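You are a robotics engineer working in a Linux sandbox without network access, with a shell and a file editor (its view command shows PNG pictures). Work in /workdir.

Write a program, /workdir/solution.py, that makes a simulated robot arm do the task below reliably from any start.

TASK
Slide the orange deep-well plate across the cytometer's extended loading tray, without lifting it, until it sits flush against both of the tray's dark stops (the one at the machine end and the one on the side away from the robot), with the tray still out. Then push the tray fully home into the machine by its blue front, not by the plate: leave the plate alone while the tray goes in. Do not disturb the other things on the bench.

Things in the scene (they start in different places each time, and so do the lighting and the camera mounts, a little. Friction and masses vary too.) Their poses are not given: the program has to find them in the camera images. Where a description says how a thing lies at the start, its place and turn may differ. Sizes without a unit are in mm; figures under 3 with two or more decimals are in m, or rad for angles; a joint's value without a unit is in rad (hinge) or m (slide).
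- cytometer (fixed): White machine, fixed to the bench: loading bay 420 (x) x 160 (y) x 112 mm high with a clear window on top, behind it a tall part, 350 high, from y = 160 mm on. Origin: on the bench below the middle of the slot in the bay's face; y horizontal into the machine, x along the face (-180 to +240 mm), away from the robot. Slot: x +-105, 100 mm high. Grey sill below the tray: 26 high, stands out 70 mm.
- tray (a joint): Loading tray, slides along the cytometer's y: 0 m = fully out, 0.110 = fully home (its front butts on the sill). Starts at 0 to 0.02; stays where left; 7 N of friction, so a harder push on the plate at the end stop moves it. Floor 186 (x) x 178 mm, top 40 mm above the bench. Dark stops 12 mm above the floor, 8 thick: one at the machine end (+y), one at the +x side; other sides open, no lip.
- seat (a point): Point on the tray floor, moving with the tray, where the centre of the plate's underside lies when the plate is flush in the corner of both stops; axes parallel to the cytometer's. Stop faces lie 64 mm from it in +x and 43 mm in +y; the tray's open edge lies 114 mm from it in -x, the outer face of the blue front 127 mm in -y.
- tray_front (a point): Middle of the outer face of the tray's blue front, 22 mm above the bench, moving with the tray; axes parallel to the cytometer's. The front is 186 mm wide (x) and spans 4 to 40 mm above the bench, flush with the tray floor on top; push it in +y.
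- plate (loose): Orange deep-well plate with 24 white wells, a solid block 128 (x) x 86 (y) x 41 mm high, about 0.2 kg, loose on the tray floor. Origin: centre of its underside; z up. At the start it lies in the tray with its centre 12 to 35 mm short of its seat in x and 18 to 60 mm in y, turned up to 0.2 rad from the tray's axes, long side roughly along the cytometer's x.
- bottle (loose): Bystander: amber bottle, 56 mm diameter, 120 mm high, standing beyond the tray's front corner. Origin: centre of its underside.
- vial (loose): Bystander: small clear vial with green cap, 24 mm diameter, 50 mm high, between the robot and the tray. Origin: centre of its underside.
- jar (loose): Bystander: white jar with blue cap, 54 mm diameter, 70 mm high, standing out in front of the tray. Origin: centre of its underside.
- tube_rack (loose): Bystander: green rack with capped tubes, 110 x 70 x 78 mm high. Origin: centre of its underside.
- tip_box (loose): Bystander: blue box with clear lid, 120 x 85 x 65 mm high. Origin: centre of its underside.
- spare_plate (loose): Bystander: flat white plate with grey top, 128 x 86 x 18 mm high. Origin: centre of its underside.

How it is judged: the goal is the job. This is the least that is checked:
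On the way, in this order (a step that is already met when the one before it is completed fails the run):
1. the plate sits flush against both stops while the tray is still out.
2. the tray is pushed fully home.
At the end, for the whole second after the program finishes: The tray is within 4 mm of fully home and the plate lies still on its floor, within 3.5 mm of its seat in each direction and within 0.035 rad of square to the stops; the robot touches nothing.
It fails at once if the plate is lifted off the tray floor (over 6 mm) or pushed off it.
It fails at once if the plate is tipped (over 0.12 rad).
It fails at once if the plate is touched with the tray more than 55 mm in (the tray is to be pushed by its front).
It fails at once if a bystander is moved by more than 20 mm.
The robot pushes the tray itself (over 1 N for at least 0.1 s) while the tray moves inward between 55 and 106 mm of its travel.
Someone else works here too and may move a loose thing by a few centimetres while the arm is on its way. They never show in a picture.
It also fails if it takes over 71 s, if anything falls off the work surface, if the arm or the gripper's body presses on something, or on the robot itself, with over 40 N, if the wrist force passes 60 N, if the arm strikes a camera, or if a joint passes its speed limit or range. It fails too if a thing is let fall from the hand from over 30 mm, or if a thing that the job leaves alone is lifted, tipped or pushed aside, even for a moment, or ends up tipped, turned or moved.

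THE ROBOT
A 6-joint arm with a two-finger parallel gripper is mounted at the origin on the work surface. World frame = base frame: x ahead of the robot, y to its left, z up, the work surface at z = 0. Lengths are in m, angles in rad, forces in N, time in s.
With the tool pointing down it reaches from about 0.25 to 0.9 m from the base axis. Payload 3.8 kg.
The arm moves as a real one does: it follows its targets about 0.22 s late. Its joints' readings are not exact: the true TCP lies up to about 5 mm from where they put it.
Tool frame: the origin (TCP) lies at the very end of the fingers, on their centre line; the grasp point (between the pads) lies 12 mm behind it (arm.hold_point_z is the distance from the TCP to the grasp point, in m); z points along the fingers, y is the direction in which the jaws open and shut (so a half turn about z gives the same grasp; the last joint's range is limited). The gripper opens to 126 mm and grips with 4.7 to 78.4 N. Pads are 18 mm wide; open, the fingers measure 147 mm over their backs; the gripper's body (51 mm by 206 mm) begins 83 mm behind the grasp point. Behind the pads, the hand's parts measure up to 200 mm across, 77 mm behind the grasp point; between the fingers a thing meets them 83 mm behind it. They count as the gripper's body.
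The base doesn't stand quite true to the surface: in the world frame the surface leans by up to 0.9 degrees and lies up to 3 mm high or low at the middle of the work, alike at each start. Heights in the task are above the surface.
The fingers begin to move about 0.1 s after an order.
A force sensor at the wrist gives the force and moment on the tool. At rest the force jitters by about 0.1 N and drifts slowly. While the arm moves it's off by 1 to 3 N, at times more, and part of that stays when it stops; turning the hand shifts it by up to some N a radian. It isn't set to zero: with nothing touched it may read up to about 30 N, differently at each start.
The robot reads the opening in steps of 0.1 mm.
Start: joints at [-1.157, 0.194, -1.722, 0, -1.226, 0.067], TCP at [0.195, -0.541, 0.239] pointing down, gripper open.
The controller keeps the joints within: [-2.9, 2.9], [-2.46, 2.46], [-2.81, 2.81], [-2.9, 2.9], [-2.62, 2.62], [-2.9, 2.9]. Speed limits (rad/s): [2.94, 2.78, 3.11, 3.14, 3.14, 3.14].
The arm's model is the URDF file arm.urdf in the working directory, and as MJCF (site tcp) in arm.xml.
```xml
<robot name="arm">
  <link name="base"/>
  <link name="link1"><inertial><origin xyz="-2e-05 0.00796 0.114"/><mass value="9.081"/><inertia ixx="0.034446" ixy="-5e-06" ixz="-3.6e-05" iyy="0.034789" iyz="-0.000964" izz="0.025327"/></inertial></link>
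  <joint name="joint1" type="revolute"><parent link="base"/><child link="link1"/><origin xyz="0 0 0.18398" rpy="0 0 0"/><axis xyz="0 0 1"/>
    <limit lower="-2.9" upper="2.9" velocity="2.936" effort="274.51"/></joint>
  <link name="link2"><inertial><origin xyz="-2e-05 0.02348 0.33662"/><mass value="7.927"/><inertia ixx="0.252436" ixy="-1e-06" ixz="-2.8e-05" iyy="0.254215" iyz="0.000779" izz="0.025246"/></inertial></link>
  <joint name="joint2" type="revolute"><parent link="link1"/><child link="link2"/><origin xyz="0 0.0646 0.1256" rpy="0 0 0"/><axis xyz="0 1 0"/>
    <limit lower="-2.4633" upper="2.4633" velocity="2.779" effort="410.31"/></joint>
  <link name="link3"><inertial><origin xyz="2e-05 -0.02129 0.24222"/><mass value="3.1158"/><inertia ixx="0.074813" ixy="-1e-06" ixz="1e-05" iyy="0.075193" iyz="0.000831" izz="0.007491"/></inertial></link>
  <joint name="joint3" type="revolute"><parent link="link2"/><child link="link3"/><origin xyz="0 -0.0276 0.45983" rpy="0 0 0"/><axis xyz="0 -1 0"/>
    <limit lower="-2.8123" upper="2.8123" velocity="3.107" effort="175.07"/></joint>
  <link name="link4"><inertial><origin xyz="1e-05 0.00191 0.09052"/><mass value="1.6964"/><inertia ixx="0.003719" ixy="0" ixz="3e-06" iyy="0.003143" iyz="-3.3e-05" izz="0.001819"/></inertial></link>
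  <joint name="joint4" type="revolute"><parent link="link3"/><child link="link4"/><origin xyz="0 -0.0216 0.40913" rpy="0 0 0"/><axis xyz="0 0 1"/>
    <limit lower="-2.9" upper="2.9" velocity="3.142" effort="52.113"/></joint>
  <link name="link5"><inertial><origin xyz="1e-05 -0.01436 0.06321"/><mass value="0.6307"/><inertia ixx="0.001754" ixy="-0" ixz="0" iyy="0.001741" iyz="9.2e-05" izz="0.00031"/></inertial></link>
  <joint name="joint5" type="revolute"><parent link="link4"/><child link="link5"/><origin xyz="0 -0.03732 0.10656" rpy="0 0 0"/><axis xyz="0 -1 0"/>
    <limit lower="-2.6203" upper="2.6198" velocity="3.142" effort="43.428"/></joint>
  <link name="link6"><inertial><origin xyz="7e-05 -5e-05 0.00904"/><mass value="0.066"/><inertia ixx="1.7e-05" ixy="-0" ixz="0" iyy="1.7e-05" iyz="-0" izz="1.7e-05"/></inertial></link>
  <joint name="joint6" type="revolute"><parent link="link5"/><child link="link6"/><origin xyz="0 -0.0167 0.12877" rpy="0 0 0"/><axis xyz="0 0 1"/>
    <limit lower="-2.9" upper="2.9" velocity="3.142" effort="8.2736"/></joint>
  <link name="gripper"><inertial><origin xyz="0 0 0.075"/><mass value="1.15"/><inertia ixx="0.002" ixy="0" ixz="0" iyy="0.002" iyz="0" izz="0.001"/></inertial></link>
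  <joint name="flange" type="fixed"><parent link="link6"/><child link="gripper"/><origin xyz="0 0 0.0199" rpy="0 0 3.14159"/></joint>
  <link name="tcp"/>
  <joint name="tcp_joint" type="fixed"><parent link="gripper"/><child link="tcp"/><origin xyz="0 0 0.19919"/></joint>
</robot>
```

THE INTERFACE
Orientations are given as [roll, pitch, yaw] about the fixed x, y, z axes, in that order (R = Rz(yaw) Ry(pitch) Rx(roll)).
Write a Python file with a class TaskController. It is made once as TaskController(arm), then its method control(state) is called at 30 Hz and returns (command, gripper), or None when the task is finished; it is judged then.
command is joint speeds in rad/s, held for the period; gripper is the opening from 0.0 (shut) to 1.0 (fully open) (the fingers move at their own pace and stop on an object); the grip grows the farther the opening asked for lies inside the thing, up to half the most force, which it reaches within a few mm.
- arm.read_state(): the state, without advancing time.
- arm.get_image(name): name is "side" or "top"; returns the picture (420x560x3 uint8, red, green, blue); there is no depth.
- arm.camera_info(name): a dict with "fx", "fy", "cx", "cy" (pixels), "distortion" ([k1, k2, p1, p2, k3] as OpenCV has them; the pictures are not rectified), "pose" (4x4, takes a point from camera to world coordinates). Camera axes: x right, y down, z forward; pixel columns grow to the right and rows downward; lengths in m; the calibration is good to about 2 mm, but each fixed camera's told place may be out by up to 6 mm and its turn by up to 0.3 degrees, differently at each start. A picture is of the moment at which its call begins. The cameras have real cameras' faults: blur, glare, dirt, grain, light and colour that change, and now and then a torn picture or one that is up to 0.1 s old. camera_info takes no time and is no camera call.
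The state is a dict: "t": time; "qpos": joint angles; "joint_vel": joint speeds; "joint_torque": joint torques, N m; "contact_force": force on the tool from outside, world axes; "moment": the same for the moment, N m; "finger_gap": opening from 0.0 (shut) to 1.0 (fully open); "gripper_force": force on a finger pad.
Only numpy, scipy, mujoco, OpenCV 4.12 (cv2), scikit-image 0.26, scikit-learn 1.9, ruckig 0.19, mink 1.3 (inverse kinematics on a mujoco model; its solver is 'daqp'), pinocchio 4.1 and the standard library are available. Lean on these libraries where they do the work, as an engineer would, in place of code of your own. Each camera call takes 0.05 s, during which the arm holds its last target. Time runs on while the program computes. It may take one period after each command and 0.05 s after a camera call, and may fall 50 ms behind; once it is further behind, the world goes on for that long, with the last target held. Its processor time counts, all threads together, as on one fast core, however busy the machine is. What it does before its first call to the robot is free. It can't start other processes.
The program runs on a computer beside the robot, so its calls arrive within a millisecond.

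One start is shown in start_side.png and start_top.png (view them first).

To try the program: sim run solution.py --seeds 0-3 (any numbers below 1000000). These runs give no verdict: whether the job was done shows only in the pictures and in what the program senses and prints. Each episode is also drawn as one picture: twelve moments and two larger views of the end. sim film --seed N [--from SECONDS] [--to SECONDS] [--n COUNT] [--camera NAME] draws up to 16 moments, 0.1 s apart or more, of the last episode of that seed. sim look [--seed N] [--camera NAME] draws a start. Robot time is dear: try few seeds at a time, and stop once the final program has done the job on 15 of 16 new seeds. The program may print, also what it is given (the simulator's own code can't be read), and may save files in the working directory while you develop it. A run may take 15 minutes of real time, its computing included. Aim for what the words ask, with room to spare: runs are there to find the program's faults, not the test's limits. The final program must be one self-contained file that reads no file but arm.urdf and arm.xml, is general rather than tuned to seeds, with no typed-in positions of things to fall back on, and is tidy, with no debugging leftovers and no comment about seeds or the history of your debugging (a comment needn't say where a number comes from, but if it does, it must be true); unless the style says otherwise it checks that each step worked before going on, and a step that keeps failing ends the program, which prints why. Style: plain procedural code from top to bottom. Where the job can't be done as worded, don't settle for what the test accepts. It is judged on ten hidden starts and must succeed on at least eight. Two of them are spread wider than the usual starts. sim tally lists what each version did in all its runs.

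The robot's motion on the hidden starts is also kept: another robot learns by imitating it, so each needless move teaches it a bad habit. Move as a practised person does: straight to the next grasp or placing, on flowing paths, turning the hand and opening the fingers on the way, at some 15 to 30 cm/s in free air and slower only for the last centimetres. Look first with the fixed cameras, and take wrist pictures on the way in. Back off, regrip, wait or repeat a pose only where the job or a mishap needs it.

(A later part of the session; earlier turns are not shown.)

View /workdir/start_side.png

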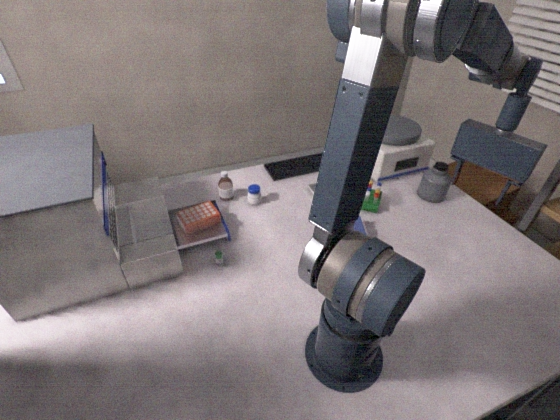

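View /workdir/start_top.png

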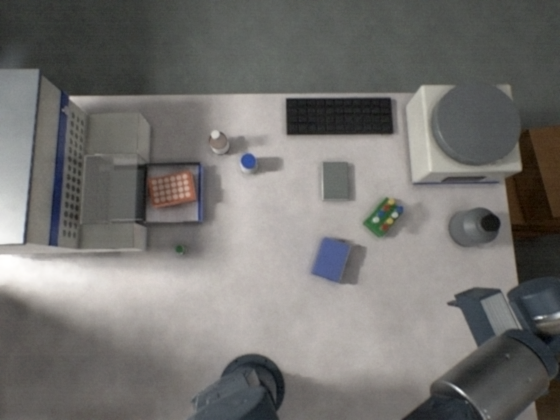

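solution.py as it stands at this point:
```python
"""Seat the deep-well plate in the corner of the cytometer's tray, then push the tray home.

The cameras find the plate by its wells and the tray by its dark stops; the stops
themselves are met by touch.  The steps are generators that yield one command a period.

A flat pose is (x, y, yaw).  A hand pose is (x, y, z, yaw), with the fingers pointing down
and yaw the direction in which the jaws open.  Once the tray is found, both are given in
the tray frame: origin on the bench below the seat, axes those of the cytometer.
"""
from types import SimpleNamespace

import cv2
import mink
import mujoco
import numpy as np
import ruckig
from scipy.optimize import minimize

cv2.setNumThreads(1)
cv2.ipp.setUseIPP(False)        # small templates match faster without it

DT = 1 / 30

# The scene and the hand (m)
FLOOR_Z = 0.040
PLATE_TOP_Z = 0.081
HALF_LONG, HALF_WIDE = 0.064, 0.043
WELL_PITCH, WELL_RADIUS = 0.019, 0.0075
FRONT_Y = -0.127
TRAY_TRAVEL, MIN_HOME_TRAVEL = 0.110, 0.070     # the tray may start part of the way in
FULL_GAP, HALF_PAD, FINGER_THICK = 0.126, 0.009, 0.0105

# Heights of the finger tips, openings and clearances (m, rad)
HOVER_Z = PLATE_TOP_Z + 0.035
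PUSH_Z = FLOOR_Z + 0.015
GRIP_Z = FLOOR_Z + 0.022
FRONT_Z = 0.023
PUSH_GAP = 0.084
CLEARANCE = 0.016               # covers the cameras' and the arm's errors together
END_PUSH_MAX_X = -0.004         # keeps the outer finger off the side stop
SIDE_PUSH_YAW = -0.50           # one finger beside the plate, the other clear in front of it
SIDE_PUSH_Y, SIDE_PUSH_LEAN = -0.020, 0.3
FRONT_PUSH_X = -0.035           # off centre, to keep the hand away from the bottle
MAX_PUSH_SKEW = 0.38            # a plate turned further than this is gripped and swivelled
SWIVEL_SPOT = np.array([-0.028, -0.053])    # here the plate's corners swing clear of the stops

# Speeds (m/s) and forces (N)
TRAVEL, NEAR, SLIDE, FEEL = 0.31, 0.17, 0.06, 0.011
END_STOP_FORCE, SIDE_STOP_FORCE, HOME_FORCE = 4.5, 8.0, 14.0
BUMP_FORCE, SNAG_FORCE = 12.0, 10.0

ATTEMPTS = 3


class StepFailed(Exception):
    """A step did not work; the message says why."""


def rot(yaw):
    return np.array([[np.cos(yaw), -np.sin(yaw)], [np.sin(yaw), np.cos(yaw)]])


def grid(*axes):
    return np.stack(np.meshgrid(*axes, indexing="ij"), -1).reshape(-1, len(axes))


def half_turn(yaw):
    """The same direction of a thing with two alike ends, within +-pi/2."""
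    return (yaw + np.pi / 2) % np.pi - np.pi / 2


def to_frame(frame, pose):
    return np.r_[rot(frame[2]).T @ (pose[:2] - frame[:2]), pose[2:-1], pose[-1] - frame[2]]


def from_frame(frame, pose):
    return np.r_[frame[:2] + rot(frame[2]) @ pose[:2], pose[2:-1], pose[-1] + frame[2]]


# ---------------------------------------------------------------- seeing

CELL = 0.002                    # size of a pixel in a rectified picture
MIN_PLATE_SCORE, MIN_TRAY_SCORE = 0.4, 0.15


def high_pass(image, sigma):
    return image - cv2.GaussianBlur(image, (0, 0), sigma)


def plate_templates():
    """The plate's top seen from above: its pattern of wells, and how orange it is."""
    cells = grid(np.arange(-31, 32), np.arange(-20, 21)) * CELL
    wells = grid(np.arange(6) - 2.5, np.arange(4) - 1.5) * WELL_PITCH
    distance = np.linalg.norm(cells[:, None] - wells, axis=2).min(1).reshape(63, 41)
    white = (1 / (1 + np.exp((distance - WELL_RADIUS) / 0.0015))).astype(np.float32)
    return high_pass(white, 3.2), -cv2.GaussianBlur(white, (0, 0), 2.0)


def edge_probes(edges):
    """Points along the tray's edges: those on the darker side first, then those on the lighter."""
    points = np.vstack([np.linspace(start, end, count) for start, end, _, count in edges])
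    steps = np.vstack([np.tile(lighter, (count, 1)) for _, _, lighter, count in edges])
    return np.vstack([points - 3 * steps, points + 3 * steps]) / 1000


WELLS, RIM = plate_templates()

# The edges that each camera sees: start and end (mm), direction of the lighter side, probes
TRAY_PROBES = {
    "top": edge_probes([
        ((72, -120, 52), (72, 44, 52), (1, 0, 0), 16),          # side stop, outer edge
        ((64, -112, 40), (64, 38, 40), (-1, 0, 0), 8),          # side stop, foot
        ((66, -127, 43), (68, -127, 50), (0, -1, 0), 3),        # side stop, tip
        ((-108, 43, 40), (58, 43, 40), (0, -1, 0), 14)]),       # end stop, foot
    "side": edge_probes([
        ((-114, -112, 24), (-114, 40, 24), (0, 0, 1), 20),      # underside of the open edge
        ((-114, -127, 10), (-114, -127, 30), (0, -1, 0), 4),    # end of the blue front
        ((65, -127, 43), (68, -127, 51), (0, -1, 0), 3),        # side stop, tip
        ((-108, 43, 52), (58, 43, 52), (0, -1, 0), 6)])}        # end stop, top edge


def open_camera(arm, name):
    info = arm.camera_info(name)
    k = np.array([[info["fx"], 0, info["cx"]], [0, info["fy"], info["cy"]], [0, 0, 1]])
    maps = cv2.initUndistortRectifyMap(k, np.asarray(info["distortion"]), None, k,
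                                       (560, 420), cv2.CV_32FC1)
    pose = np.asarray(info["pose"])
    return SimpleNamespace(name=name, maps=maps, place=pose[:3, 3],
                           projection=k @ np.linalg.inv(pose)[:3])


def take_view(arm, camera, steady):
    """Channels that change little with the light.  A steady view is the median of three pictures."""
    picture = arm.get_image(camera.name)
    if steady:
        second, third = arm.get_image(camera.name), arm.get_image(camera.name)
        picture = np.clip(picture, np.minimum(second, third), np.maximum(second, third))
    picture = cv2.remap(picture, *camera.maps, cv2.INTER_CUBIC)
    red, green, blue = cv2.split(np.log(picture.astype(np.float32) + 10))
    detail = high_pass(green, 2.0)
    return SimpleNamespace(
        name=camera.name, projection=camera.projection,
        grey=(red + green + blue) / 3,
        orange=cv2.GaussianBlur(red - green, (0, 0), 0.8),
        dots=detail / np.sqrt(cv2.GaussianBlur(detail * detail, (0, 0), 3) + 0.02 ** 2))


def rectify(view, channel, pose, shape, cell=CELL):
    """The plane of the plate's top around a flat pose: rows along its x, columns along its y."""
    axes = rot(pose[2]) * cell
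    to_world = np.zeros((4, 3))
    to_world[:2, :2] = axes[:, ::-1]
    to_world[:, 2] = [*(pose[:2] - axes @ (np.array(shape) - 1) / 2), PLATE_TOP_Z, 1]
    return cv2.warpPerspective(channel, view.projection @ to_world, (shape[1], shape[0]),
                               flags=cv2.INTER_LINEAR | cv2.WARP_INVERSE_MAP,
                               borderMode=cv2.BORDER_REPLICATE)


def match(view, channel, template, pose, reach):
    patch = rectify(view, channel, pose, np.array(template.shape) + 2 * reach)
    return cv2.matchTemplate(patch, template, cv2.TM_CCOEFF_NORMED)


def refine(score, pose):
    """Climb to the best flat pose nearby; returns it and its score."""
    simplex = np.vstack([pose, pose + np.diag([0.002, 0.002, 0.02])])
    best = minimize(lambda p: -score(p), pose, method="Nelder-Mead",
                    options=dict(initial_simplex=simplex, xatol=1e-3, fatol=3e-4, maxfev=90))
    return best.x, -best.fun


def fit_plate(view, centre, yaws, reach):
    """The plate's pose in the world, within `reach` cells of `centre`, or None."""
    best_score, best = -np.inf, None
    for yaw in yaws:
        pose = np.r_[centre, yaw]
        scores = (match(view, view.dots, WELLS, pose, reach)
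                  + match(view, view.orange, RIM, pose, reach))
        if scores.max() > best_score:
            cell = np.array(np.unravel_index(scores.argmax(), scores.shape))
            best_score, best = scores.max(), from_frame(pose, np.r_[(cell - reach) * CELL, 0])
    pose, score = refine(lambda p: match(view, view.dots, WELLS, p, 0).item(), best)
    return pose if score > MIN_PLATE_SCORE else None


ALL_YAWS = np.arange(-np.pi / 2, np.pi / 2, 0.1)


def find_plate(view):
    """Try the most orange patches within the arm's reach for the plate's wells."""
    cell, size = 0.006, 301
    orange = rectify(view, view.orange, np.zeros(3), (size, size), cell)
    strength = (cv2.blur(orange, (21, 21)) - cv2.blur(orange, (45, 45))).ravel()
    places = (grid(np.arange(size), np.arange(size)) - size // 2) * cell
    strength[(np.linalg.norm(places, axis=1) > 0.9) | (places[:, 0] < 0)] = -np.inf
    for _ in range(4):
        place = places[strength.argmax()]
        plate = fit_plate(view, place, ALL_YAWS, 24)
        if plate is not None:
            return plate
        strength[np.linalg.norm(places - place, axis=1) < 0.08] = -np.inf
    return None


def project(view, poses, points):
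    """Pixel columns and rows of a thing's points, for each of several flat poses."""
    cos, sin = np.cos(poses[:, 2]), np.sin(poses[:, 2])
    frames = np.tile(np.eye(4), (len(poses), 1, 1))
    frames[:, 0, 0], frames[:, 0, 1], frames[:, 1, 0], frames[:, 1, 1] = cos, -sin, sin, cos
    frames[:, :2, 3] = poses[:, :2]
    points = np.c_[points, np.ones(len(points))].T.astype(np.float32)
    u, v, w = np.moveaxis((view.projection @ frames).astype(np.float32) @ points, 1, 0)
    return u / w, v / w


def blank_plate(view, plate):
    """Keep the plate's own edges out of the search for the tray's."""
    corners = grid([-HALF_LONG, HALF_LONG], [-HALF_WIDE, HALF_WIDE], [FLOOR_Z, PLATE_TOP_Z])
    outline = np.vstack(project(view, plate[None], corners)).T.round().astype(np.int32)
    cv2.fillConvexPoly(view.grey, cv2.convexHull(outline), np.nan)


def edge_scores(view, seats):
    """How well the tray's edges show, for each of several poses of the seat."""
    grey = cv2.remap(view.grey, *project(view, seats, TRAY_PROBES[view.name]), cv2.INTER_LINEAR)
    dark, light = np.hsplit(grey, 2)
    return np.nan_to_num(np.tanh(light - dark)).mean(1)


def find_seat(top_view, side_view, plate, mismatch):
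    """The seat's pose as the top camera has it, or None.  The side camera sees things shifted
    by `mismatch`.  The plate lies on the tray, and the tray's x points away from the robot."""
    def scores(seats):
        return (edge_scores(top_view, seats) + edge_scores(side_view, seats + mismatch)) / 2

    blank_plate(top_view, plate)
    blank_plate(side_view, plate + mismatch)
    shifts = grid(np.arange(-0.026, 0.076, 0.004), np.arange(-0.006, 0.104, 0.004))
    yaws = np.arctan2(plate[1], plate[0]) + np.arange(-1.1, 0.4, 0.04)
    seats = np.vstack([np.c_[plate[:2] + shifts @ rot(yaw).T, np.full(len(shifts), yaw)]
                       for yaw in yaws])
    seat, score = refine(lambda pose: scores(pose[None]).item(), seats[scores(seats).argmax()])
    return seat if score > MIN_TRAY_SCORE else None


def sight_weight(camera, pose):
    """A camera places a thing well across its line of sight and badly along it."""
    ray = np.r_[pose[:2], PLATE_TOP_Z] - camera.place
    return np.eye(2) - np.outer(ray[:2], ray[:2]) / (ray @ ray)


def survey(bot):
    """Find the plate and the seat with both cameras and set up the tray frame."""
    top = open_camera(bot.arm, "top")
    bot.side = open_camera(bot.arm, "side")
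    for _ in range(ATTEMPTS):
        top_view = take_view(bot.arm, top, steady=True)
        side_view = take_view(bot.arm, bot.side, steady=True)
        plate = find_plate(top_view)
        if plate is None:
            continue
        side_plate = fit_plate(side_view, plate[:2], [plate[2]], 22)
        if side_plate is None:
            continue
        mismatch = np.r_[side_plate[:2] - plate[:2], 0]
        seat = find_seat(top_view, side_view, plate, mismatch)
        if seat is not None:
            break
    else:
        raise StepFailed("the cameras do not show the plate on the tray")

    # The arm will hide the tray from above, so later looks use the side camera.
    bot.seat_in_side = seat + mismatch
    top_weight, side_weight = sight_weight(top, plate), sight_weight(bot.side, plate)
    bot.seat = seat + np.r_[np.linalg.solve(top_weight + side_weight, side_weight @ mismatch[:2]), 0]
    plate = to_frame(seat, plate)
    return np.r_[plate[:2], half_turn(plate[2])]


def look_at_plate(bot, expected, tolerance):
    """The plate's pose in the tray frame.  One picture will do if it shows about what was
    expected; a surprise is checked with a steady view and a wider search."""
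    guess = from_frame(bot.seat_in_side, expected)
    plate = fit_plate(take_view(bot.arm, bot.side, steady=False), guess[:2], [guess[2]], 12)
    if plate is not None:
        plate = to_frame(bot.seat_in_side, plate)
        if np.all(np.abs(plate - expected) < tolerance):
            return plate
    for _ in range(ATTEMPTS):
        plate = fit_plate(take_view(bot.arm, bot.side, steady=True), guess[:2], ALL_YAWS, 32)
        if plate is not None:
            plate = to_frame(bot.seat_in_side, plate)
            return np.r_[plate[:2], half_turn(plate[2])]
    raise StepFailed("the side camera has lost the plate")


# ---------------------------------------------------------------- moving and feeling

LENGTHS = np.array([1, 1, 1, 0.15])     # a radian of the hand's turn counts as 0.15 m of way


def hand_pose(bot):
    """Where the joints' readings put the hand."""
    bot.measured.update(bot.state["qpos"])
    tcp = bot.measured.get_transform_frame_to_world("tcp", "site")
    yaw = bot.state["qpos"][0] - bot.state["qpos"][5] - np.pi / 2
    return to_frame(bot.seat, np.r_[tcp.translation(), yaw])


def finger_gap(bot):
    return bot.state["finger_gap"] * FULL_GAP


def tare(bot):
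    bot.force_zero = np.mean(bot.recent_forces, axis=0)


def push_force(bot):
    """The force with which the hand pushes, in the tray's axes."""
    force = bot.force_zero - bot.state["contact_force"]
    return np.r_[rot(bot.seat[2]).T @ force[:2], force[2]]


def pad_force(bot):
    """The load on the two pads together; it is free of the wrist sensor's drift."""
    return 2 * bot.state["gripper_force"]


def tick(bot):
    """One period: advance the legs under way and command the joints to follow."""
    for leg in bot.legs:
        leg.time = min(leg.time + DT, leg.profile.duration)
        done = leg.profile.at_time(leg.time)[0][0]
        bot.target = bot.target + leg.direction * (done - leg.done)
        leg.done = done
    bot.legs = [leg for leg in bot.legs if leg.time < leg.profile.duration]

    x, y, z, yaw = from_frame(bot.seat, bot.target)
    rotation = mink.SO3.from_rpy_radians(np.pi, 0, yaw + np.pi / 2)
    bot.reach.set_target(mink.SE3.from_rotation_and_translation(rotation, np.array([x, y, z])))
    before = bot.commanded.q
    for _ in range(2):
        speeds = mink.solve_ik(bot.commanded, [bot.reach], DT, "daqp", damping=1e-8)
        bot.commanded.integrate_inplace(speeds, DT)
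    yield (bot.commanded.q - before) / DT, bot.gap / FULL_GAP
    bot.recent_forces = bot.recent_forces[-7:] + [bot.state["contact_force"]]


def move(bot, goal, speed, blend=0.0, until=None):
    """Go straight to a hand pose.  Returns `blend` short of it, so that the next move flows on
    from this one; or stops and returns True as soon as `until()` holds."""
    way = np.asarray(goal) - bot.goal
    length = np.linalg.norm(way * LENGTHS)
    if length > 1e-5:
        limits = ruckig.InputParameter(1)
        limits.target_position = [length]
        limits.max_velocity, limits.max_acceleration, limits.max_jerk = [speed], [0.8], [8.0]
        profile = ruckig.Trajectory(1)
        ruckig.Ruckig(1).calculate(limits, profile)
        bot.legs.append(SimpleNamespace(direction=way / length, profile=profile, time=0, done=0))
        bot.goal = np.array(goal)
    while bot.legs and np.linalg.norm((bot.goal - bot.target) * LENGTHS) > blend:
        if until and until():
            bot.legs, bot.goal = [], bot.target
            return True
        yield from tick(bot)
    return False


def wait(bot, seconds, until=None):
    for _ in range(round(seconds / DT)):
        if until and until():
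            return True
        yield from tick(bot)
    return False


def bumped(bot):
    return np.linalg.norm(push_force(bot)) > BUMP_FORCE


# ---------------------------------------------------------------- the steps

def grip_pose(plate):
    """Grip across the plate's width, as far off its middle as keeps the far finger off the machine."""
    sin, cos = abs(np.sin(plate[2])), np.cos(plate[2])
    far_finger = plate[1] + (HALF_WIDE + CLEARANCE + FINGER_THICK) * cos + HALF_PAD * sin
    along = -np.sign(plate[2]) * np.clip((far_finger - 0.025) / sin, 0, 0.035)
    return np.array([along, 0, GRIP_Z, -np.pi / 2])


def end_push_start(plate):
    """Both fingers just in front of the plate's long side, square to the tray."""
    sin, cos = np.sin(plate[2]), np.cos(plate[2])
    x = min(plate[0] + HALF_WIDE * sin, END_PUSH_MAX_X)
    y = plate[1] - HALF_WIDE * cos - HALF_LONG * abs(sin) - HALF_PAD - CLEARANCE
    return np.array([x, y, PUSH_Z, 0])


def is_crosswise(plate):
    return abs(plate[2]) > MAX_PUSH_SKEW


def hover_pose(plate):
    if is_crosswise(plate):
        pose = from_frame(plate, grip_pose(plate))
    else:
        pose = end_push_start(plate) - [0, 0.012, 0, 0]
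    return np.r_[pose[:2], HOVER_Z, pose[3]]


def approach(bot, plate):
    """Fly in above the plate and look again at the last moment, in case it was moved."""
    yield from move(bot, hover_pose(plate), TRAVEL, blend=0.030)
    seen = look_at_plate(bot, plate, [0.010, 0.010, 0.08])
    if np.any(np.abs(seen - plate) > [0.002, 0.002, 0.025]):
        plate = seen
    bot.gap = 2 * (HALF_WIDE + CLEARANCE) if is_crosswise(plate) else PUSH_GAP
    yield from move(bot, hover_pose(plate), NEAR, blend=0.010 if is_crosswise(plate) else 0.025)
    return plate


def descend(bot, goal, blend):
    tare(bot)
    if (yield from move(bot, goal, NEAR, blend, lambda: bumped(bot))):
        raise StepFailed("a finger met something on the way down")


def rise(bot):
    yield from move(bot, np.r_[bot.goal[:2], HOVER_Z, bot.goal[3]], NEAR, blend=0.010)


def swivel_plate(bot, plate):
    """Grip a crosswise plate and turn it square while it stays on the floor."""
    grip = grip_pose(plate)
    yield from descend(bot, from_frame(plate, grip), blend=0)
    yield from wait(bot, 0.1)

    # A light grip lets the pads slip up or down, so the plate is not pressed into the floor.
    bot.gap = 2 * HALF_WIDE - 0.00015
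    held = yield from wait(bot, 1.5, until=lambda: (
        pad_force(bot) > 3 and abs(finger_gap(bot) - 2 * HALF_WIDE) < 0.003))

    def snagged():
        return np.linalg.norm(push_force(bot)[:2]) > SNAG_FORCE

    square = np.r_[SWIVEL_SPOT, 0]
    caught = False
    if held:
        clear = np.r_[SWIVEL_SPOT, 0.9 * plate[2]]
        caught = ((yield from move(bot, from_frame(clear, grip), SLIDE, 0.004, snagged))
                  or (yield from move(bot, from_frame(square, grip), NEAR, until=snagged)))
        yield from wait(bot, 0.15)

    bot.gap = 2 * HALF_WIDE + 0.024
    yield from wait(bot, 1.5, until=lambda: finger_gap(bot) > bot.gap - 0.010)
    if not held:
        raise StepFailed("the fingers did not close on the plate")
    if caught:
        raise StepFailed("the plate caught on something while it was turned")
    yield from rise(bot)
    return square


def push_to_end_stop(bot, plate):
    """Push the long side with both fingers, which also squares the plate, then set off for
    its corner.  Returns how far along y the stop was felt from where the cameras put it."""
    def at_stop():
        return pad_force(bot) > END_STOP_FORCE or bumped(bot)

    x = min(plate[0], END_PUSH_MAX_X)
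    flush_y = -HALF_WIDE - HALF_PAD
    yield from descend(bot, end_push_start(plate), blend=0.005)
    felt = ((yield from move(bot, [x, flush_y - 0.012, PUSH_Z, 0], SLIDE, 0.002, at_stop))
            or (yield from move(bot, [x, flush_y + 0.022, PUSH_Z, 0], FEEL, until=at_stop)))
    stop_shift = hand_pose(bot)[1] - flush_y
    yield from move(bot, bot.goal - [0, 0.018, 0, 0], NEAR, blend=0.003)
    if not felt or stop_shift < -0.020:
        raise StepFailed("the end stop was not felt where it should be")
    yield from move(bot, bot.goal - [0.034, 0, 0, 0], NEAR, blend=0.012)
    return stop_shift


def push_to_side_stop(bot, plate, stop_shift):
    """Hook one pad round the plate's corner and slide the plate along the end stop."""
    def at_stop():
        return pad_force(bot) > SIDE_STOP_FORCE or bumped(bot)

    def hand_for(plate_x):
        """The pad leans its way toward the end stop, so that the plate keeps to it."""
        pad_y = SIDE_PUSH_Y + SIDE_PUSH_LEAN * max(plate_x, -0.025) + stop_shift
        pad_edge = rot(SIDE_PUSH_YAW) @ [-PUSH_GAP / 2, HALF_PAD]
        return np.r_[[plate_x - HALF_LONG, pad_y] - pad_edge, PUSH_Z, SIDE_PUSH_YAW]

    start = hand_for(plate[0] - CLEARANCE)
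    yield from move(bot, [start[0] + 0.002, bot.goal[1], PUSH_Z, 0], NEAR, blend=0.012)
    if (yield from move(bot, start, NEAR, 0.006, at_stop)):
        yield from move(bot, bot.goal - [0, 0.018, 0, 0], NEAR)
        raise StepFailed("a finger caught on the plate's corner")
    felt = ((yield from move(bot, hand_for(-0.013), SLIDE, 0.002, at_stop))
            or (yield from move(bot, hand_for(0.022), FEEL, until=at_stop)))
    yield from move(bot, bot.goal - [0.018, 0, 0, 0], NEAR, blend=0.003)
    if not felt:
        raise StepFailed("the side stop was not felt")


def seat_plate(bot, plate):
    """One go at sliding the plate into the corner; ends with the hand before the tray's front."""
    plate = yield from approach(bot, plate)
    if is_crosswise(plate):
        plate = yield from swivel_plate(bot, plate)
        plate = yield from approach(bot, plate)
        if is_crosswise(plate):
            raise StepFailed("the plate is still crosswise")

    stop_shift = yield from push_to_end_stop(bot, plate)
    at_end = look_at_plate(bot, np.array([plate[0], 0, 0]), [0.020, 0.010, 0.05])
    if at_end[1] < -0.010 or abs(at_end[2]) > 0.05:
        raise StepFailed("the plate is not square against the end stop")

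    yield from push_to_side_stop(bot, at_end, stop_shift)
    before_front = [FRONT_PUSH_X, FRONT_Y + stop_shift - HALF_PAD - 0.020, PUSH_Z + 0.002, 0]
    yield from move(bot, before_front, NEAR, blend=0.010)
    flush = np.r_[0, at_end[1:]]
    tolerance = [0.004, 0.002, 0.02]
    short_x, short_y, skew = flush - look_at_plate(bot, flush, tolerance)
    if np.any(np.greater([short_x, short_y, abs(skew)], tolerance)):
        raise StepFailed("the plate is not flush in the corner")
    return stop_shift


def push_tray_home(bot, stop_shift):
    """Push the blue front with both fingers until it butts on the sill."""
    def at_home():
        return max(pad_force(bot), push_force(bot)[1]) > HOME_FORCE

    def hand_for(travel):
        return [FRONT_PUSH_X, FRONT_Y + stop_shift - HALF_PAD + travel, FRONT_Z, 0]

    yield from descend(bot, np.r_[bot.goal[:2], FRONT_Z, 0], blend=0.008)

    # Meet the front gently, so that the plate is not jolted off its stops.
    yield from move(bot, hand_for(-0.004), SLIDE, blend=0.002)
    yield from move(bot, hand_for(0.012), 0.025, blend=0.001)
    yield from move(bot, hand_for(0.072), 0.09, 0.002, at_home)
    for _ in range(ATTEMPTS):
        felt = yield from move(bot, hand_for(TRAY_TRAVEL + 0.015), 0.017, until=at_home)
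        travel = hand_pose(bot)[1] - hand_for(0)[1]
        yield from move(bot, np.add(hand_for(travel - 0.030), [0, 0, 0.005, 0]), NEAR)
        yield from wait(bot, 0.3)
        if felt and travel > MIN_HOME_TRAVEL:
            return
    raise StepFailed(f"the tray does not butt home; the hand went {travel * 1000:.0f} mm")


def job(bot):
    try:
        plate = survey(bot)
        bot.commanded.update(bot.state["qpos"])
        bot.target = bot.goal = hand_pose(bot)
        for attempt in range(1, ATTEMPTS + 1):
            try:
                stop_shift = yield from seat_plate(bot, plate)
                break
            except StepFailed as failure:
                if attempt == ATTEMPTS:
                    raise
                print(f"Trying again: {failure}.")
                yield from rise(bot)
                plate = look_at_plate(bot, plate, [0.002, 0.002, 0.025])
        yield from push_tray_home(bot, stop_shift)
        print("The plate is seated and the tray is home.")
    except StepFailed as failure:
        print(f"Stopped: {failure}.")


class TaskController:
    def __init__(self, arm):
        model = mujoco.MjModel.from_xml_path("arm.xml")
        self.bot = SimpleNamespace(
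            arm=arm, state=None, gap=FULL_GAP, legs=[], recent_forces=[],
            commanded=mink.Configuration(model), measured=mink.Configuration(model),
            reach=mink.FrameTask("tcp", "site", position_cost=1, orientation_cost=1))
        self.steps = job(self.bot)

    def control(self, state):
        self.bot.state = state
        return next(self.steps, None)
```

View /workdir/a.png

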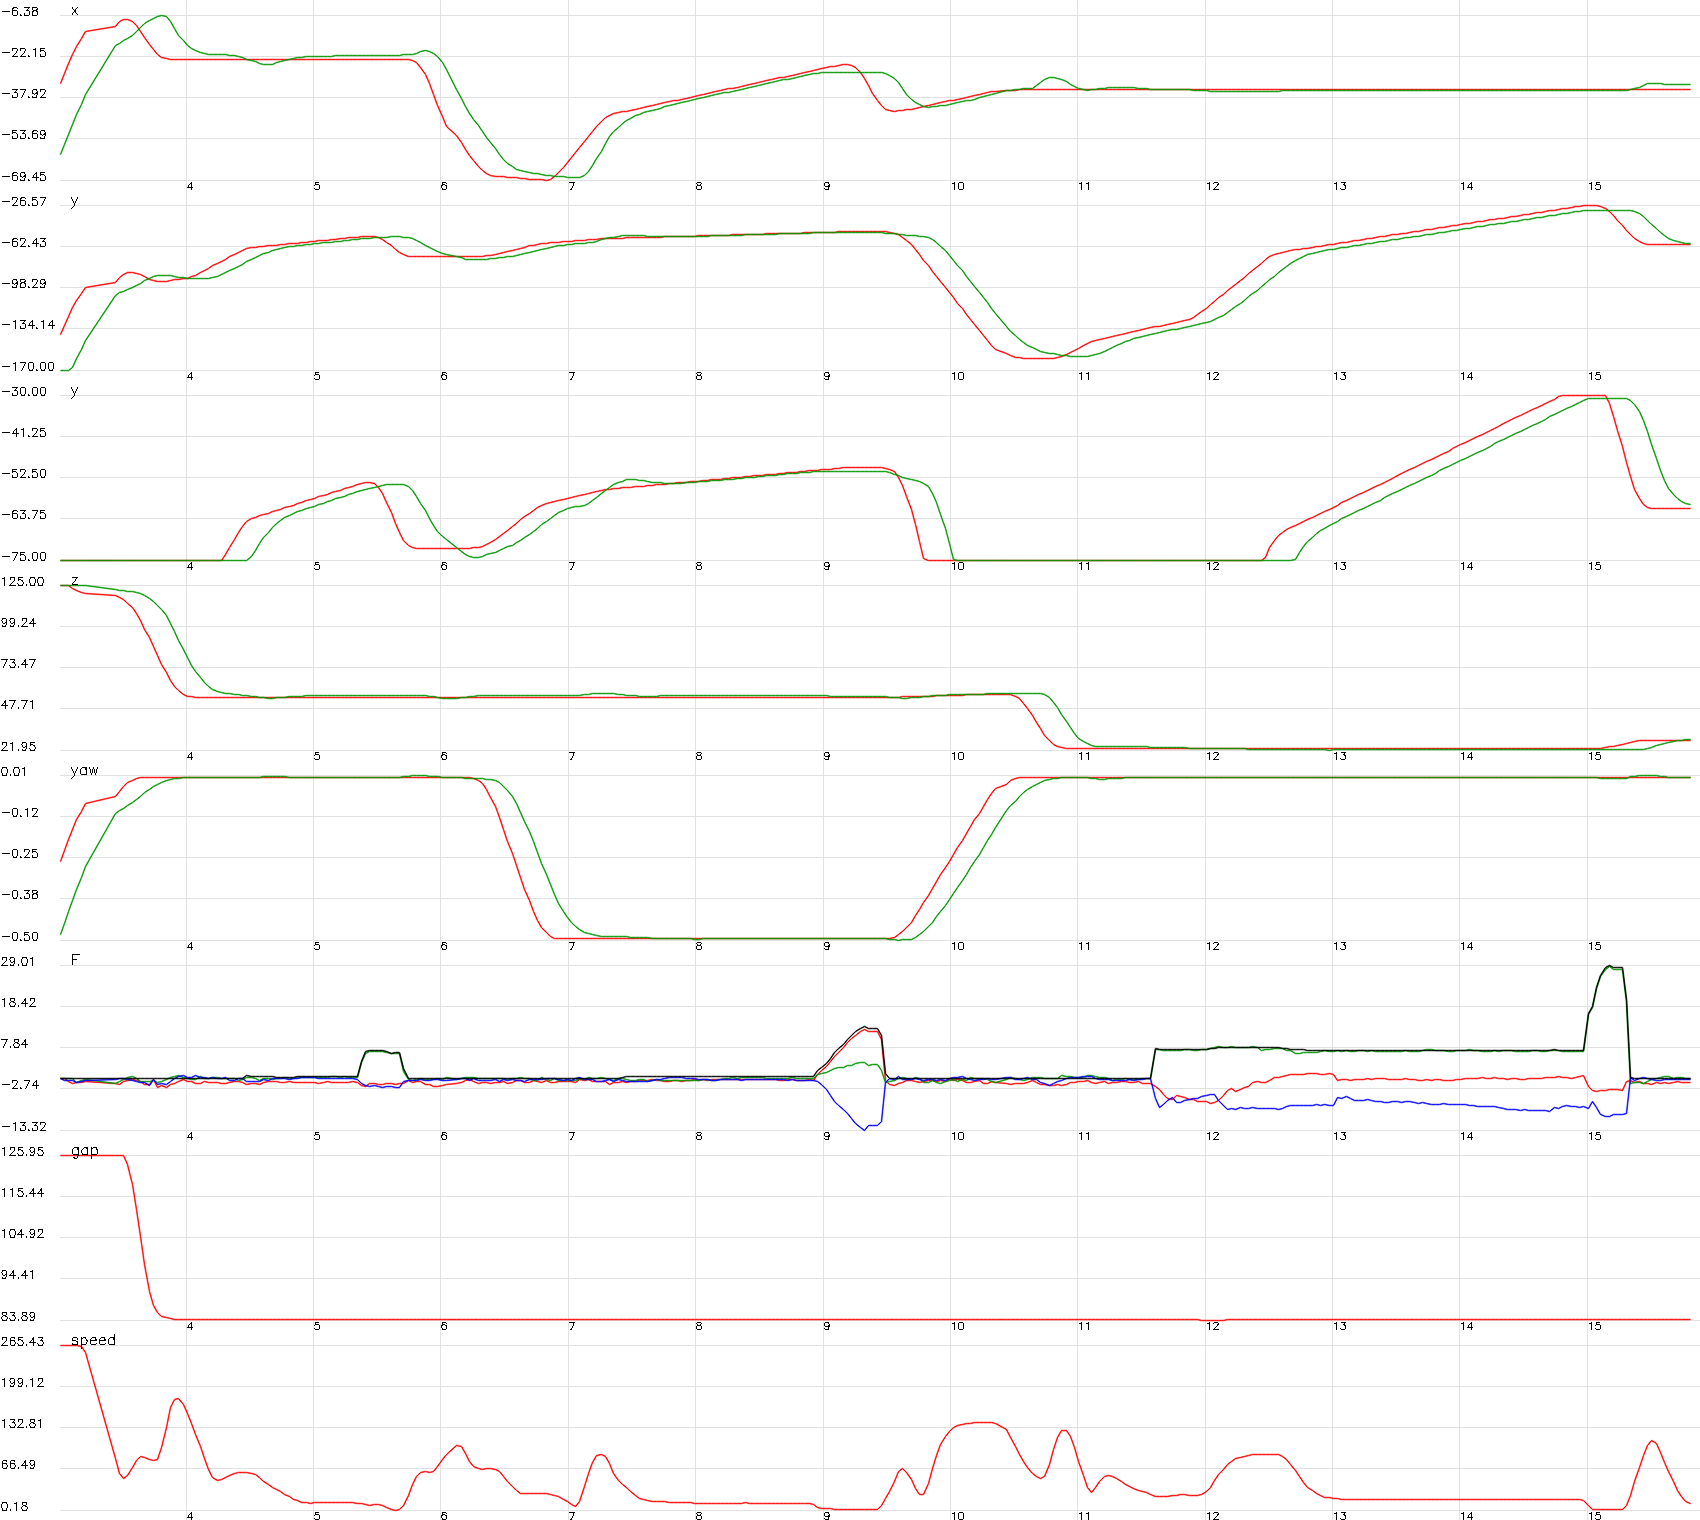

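```bash
cd /workdir; python - <<'E'
import pickle,numpy as np,glob
np.set_printoptions(precision=1,suppress=True,linewidth=150)
for f in glob.glob('runs/*'):
    e=pickle.load(open(f,'rb'));L=e['log'];F=L[0,9:12]-L[:,9:12];n=np.linalg.norm(F,axis=1);k=n.argmax()
    print(f,L[k,0],e['ev'][-1]);print(np.c_[L[k-9:k+3,[2,6]]*1e3,F[k-9:k+3],L[k-9:k+3,12]].T)
E
```

```text
runs/r_0.552_0.148.pkl 25.775 (21.5917, 'push_tray_home')
[[-34.8 -34.3 -33.7 -33.1 -32.6 -32.6 -32.9 -33.9 -35.6 -38.3 -41.7 -45.8]
 [-39.3 -38.7 -38.2 -37.6 -37.3 -37.2 -37.2 -37.1 -37.1 -37.1 -37.1 -37.1]
 [  1.6   1.8   1.7   2.   -2.6  -4.7  -3.9  -4.1  -3.9  -3.9  -4.   -4. ]
 [  7.5   7.4   7.6   7.7  25.7  36.4  34.1  36.1  38.   38.4  37.9  37.9]
 [ -6.6  -6.6  -6.5  -6.3  -6.4  -6.8  -6.9  -7.4  -7.9  -7.7  -7.3  -7.3]
 [  7.2   7.2   7.2   7.2  25.3  36.2  33.7  35.8  37.7  38.2  37.5  37.5]]
runs/r_0.516_0.157.pkl 15.175 (10.3583, 'push_tray_home')
[[-28.8 -28.3 -27.7 -27.1 -26.6 -26.6 -27.  -27.9 -29.7 -32.3 -35.8 -39.8]
 [-33.1 -32.6 -32.  -31.4 -31.  -31.  -31.  -31.  -31.  -31.  -31.  -31. ]
 [  1.5   1.6   2.    2.3  -0.7  -1.7  -1.9  -1.8  -1.8  -1.5  -1.5  -1.5]
 [  7.9   8.    8.1   8.1  17.3  19.3  24.1  27.2  29.1  29.8  29.1  29.1]
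 [ -6.9  -7.   -7.   -6.9  -7.4  -5.6  -7.2  -9.   -9.5  -9.5  -9.   -9. ]
 [  7.2   7.2   7.2   7.2  16.6  18.4  23.3  26.2  28.4  29.   28.3  28.3]]
runs/r_0.558_0.151.pkl 20.8083 (16.0917, 'push_tray_home')
[[-27.6 -27.  -26.4 -25.9 -25.3 -25.4 -25.7 -26.6 -28.4 -31.  -34.5 -38.5]
 [-31.5 -30.9 -30.3 -29.8 -29.5 -29.4 -29.3 -29.3 -29.3 -29.3 -29.3 -29.3]
 [  6.4   6.5   6.5   6.5   1.7   0.4   0.1   0.1  -0.1  -0.1  -0.1  -0.2]
 [  7.7   7.8   7.9   7.9  22.   27.   28.8  30.3  32.1  32.7  32.1  32. ]
 [ -4.4  -4.5  -4.6  -4.7  -5.4  -5.6  -6.7  -7.5  -7.6  -7.8  -7.4  -7.4]
 [  7.2   7.2   7.2   7.2  21.2  26.5  28.2  29.7  31.5  32.1  31.3  31.4]]
```

```bash
cd /workdir; python - <<'E'
s=open('solution.py').read()
s=s.replace("hand_for(0.072), 0.09","hand_for(0.076), 0.09").replace("0.015), 0.017, until","0.015), 0.014, until")
s=s.replace("bot.legs.append(SimpleNamespace(direction=way / length, profile=profile, time=0, done=0))","bot.legs.append(SimpleNamespace(direction=way / length, length=length, profile=profile,\n                                        time=0, done=0))")
s=s.replace("while bot.legs and np.linalg.norm((bot.goal - bot.target) * LENGTHS) > blend:","while sum(leg.length - leg.done for leg in bot.legs) > blend:")
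s=s.replace("the tray by its dark stops; the stops\nthemselves are met by touch.","the tray by its edges; the stops\nthemselves are met by touch.")
s=s.replace('''    """Channels that change little with the light.  A steady view is the median of three pictures."""''','''    """Channels that change little with the light.  A steady view is a median of three pictures."""''')
s=s.replace('''    """Grip across the plate's width, as far off its middle as keeps the far finger off the machine."""''','''    """The hand's pose in the plate's frame: across its width, and as far off its middle
    as keeps the far finger off the machine."""''')
s=s.replace('''    bot.seat = seat + np.r_[np.linalg.solve(top_weight + side_weight, side_weight @ mismatch[:2]), 0]
''','''    correction = np.linalg.solve(top_weight + side_weight, side_weight @ mismatch[:2])
    bot.seat = seat + np.r_[correction, 0]
''')
s=s.replace('''    flush = np.r_[0, at_end[1:]]
''','''
    # Only falling short counts: the plate cannot be past a stop, but the tray may have given a little.
    flush = np.r_[0, at_end[1:]]
'''.replace("Only falling short counts: the plate cannot be past a stop, but the tray may have given a little.","Only falling short counts: the plate cannot pass a stop, though the tray may give a little."))
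open('solution.py','w').write(s)
E
sim run solution.py --seeds 5000-5007
```

```text
seed 5000: ran (16.93 s, 0.08 s of it while the program computed)
  peaks (forces smoothed over 0.04 s; joint_speed as a share of its limit): {'wrist_N': 26.35, 'joint_speed': 0.34}
  printed:
    The plate is seated and the tray is home.
seed 5001: ran (16.97 s, 0.12 s of it while the program computed)
  peaks (forces smoothed over 0.04 s; joint_speed as a share of its limit): {'wrist_N': 22.95, 'joint_speed': 0.34}
  printed:
    The plate is seated and the tray is home.
seed 5002: ran (16.83 s, 0.12 s of it while the program computed)
  peaks (forces smoothed over 0.04 s; joint_speed as a share of its limit): {'wrist_N': 25.29, 'joint_speed': 0.34}
  printed:
    The plate is seated and the tray is home.
seed 5003: ran (16.59 s, 0.11 s of it while the program computed)
  peaks (forces smoothed over 0.04 s; joint_speed as a share of its limit): {'wrist_N': 25.71, 'joint_speed': 0.34}
  printed:
    The plate is seated and the tray is home.
seed 5004: ran (18.27 s, 0.06 s of it while the program computed)
  peaks (forces smoothed over 0.04 s; joint_speed as a share of its limit): {'wrist_N': 25.15, 'joint_speed': 0.34}
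  printed:
    The plate is seated and the tray is home.
seed 5005: ran (16.89 s, 0.28 s of it while the program computed)
  peaks (forces smoothed over 0.04 s; joint_speed as a share of its limit): {'wrist_N': 27.89, 'joint_speed': 0.34}
  printed:
    The plate is seated and the tray is home.
seed 5006: ran (17.47 s, 0.26 s of it while the program computed)
  peaks (forces smoothed over 0.04 s; joint_speed as a share of its limit): {'wrist_N': 25.8, 'joint_speed': 0.34}
  printed:
    The plate is seated and the tray is home.
seed 5007: ran (17.86 s, 0.14 s of it while the program computed)
  peaks (forces smoothed over 0.04 s; joint_speed as a share of its limit): {'wrist_N': 22.74, 'joint_speed': 0.34}
  printed:
    The plate is seated and the tray is home.
seed 5000 drawn, picture: /workdir/pics/film_110_5000.png
seed 5001 drawn, picture: /workdir/pics/film_110_5001.png
seed 5002 drawn, picture: /workdir/pics/film_110_5002.png
seed 5003 drawn, picture: /workdir/pics/film_110_5003.png
seed 5004 drawn, picture: /workdir/pics/film_110_5004.png
seed 5005 drawn, picture: /workdir/pics/film_110_5005.png
seed 5006 drawn, picture: /workdir/pics/film_110_5006.png
seed 5007 drawn, picture: /workdir/pics/film_110_5007.png
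8 run
```

```bash
cd /workdir; sim run solution.py --seeds 5008-5015 | grep -v drawn; python - <<'E'
import cv2,glob,numpy as np
F=sorted(glob.glob('pics/film_*_50??.png'),key=lambda f:f[-8:]);ims=[]
for f in F:
    im=cv2.imread(f);a=cv2.resize(im[675+170:675+330,70:290+40],None,fx=1.75,fy=1.75,interpolation=cv2.INTER_CUBIC)
    b=cv2.resize(im[675+165:675+325,600+90:600+350],None,fx=1.75,fy=1.75,interpolation=cv2.INTER_CUBIC)
    cv2.putText(b,f[-8:-4],(5,20),0,.7,(0,0,255),2);ims.append(b)
cv2.imwrite('a.png',np.vstack([np.hstack(ims[i:i+4]) for i in range(0,16,4)]))
E
sim tally solution.py; ls pics | grep 5012
```

View /workdir/a.png

```text
seed 5008: ran (18.48 s, 0.07 s of it while the program computed)
  peaks (forces smoothed over 0.04 s; joint_speed as a share of its limit): {'wrist_N': 25.07, 'joint_speed': 0.34}
  printed:
    The plate is seated and the tray is home.
seed 5009: ran (17.05 s, 0.1 s of it while the program computed)
  peaks (forces smoothed over 0.04 s; joint_speed as a share of its limit): {'wrist_N': 22.98, 'joint_speed': 0.34}
  printed:
    The plate is seated and the tray is home.
seed 5010: ran (16.99 s, 0.21 s of it while the program computed)
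  peaks (forces smoothed over 0.04 s; joint_speed as a share of its limit): {'wrist_N': 23.2, 'joint_speed': 0.34}
  printed:
    The plate is seated and the tray is home.
seed 5011: ran (16.65 s, 0.13 s of it while the program computed)
  peaks (forces smoothed over 0.04 s; joint_speed as a share of its limit): {'wrist_N': 26.25, 'joint_speed': 0.34}
  printed:
    The plate is seated and the tray is home.
seed 5012: ran (22.95 s, 0.15 s of it while the program computed)
  peaks (forces smoothed over 0.04 s; joint_speed as a share of its limit): {'wrist_N': 25.52, 'joint_speed': 0.67}
  printed:
    The plate is seated and the tray is home.
seed 5013: ran (16.72 s, 0.11 s of it while the program computed)
  peaks (forces smoothed over 0.04 s; joint_speed as a share of its limit): {'wrist_N': 23.86, 'joint_speed': 0.34}
  printed:
    The plate is seated and the tray is home.
seed 5014: ran (16.95 s, 0.17 s of it while the program computed)
  peaks (forces smoothed over 0.04 s; joint_speed as a share of its limit): {'wrist_N': 26.21, 'joint_speed': 0.34}
  printed:
    The plate is seated and the tray is home.
seed 5015: ran (17.55 s, 0.17 s of it while the program computed)
  peaks (forces smoothed over 0.04 s; joint_speed as a share of its limit): {'wrist_N': 26.02, 'joint_speed': 0.34}
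  printed:
    The plate is seated and the tray is home.
8 run
version 1, probe.py: 24 runs, on seeds 0-23; peak wrist force 0 N, highest fall 0 mm, largest shift of a thing to be left alone 0 mm
version 2, exp.py: 1 runs, on seeds 3; peak wrist force 30 N, highest fall 0 mm, largest shift of a thing to be left alone 0 mm
version 3, dev.py: 4 runs, on seeds 0-3; peak wrist force 30 N, highest fall 0 mm, largest shift of a thing to be left alone 0 mm
version 4, dev.py: 6 runs, on seeds 1,6-8,12-13; peak wrist force 40 N, highest fall 0 mm, largest shift of a thing to be left alone 0 mm
version 5, dev.py: 8 runs, on seeds 7,14-20; peak wrist force 34 N, highest fall 0 mm, largest shift of a thing to be left alone 0 mm
version 6, probe2.py: 48 runs, on seeds 100-147; peak wrist force 0 N, highest fall 0 mm, largest shift of a thing to be left alone 0 mm
version 7, dev.py: 8 runs, on seeds 11,101-102,110,112-113,123,140; peak wrist force 29 N, highest fall 0 mm, largest shift of a thing to be left alone 0 mm
version 8, dev.py: 3 runs, on seeds 120,125,128; peak wrist force 38 N, highest fall 0 mm, largest shift of a thing to be left alone 0 mm
version 9, solution.py as it stands: 16 runs, on seeds 5000-5015; peak wrist force 28 N, highest fall 0 mm, largest shift of a thing to be left alone 0 mm
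film_118_5012.png
```

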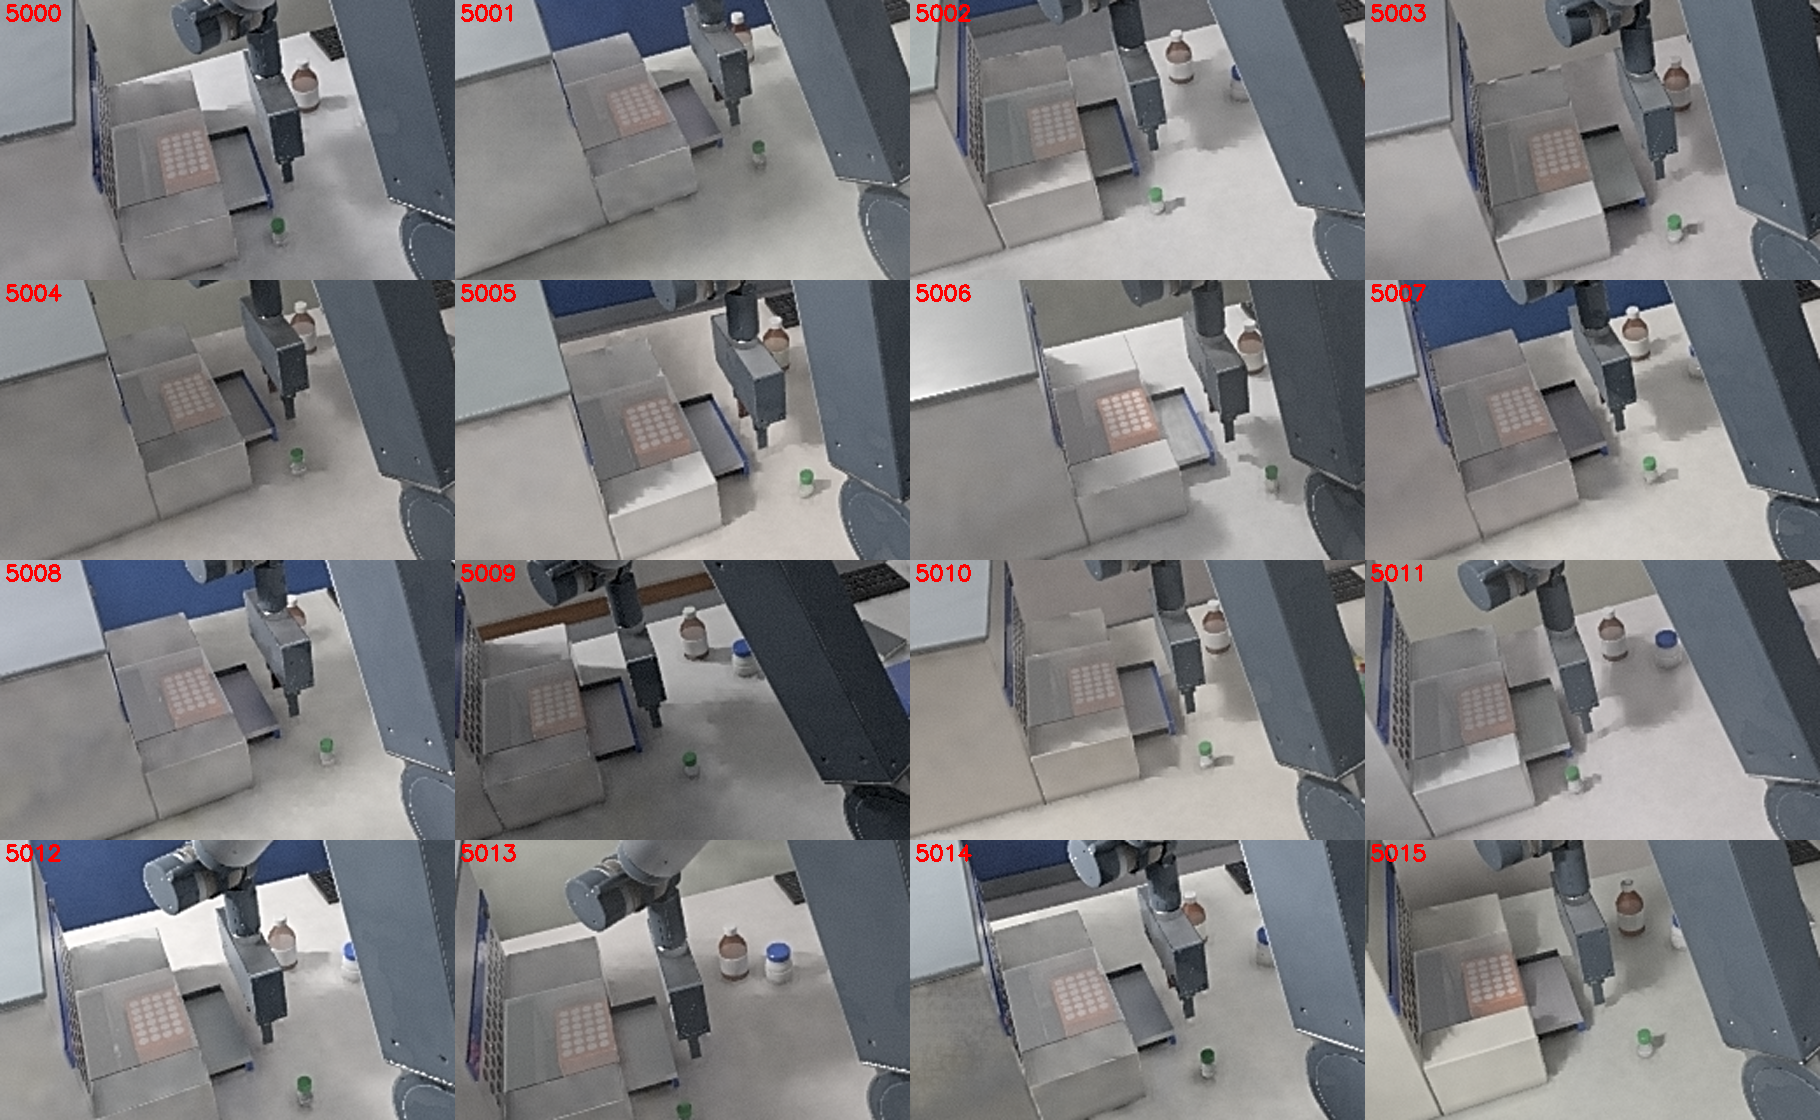

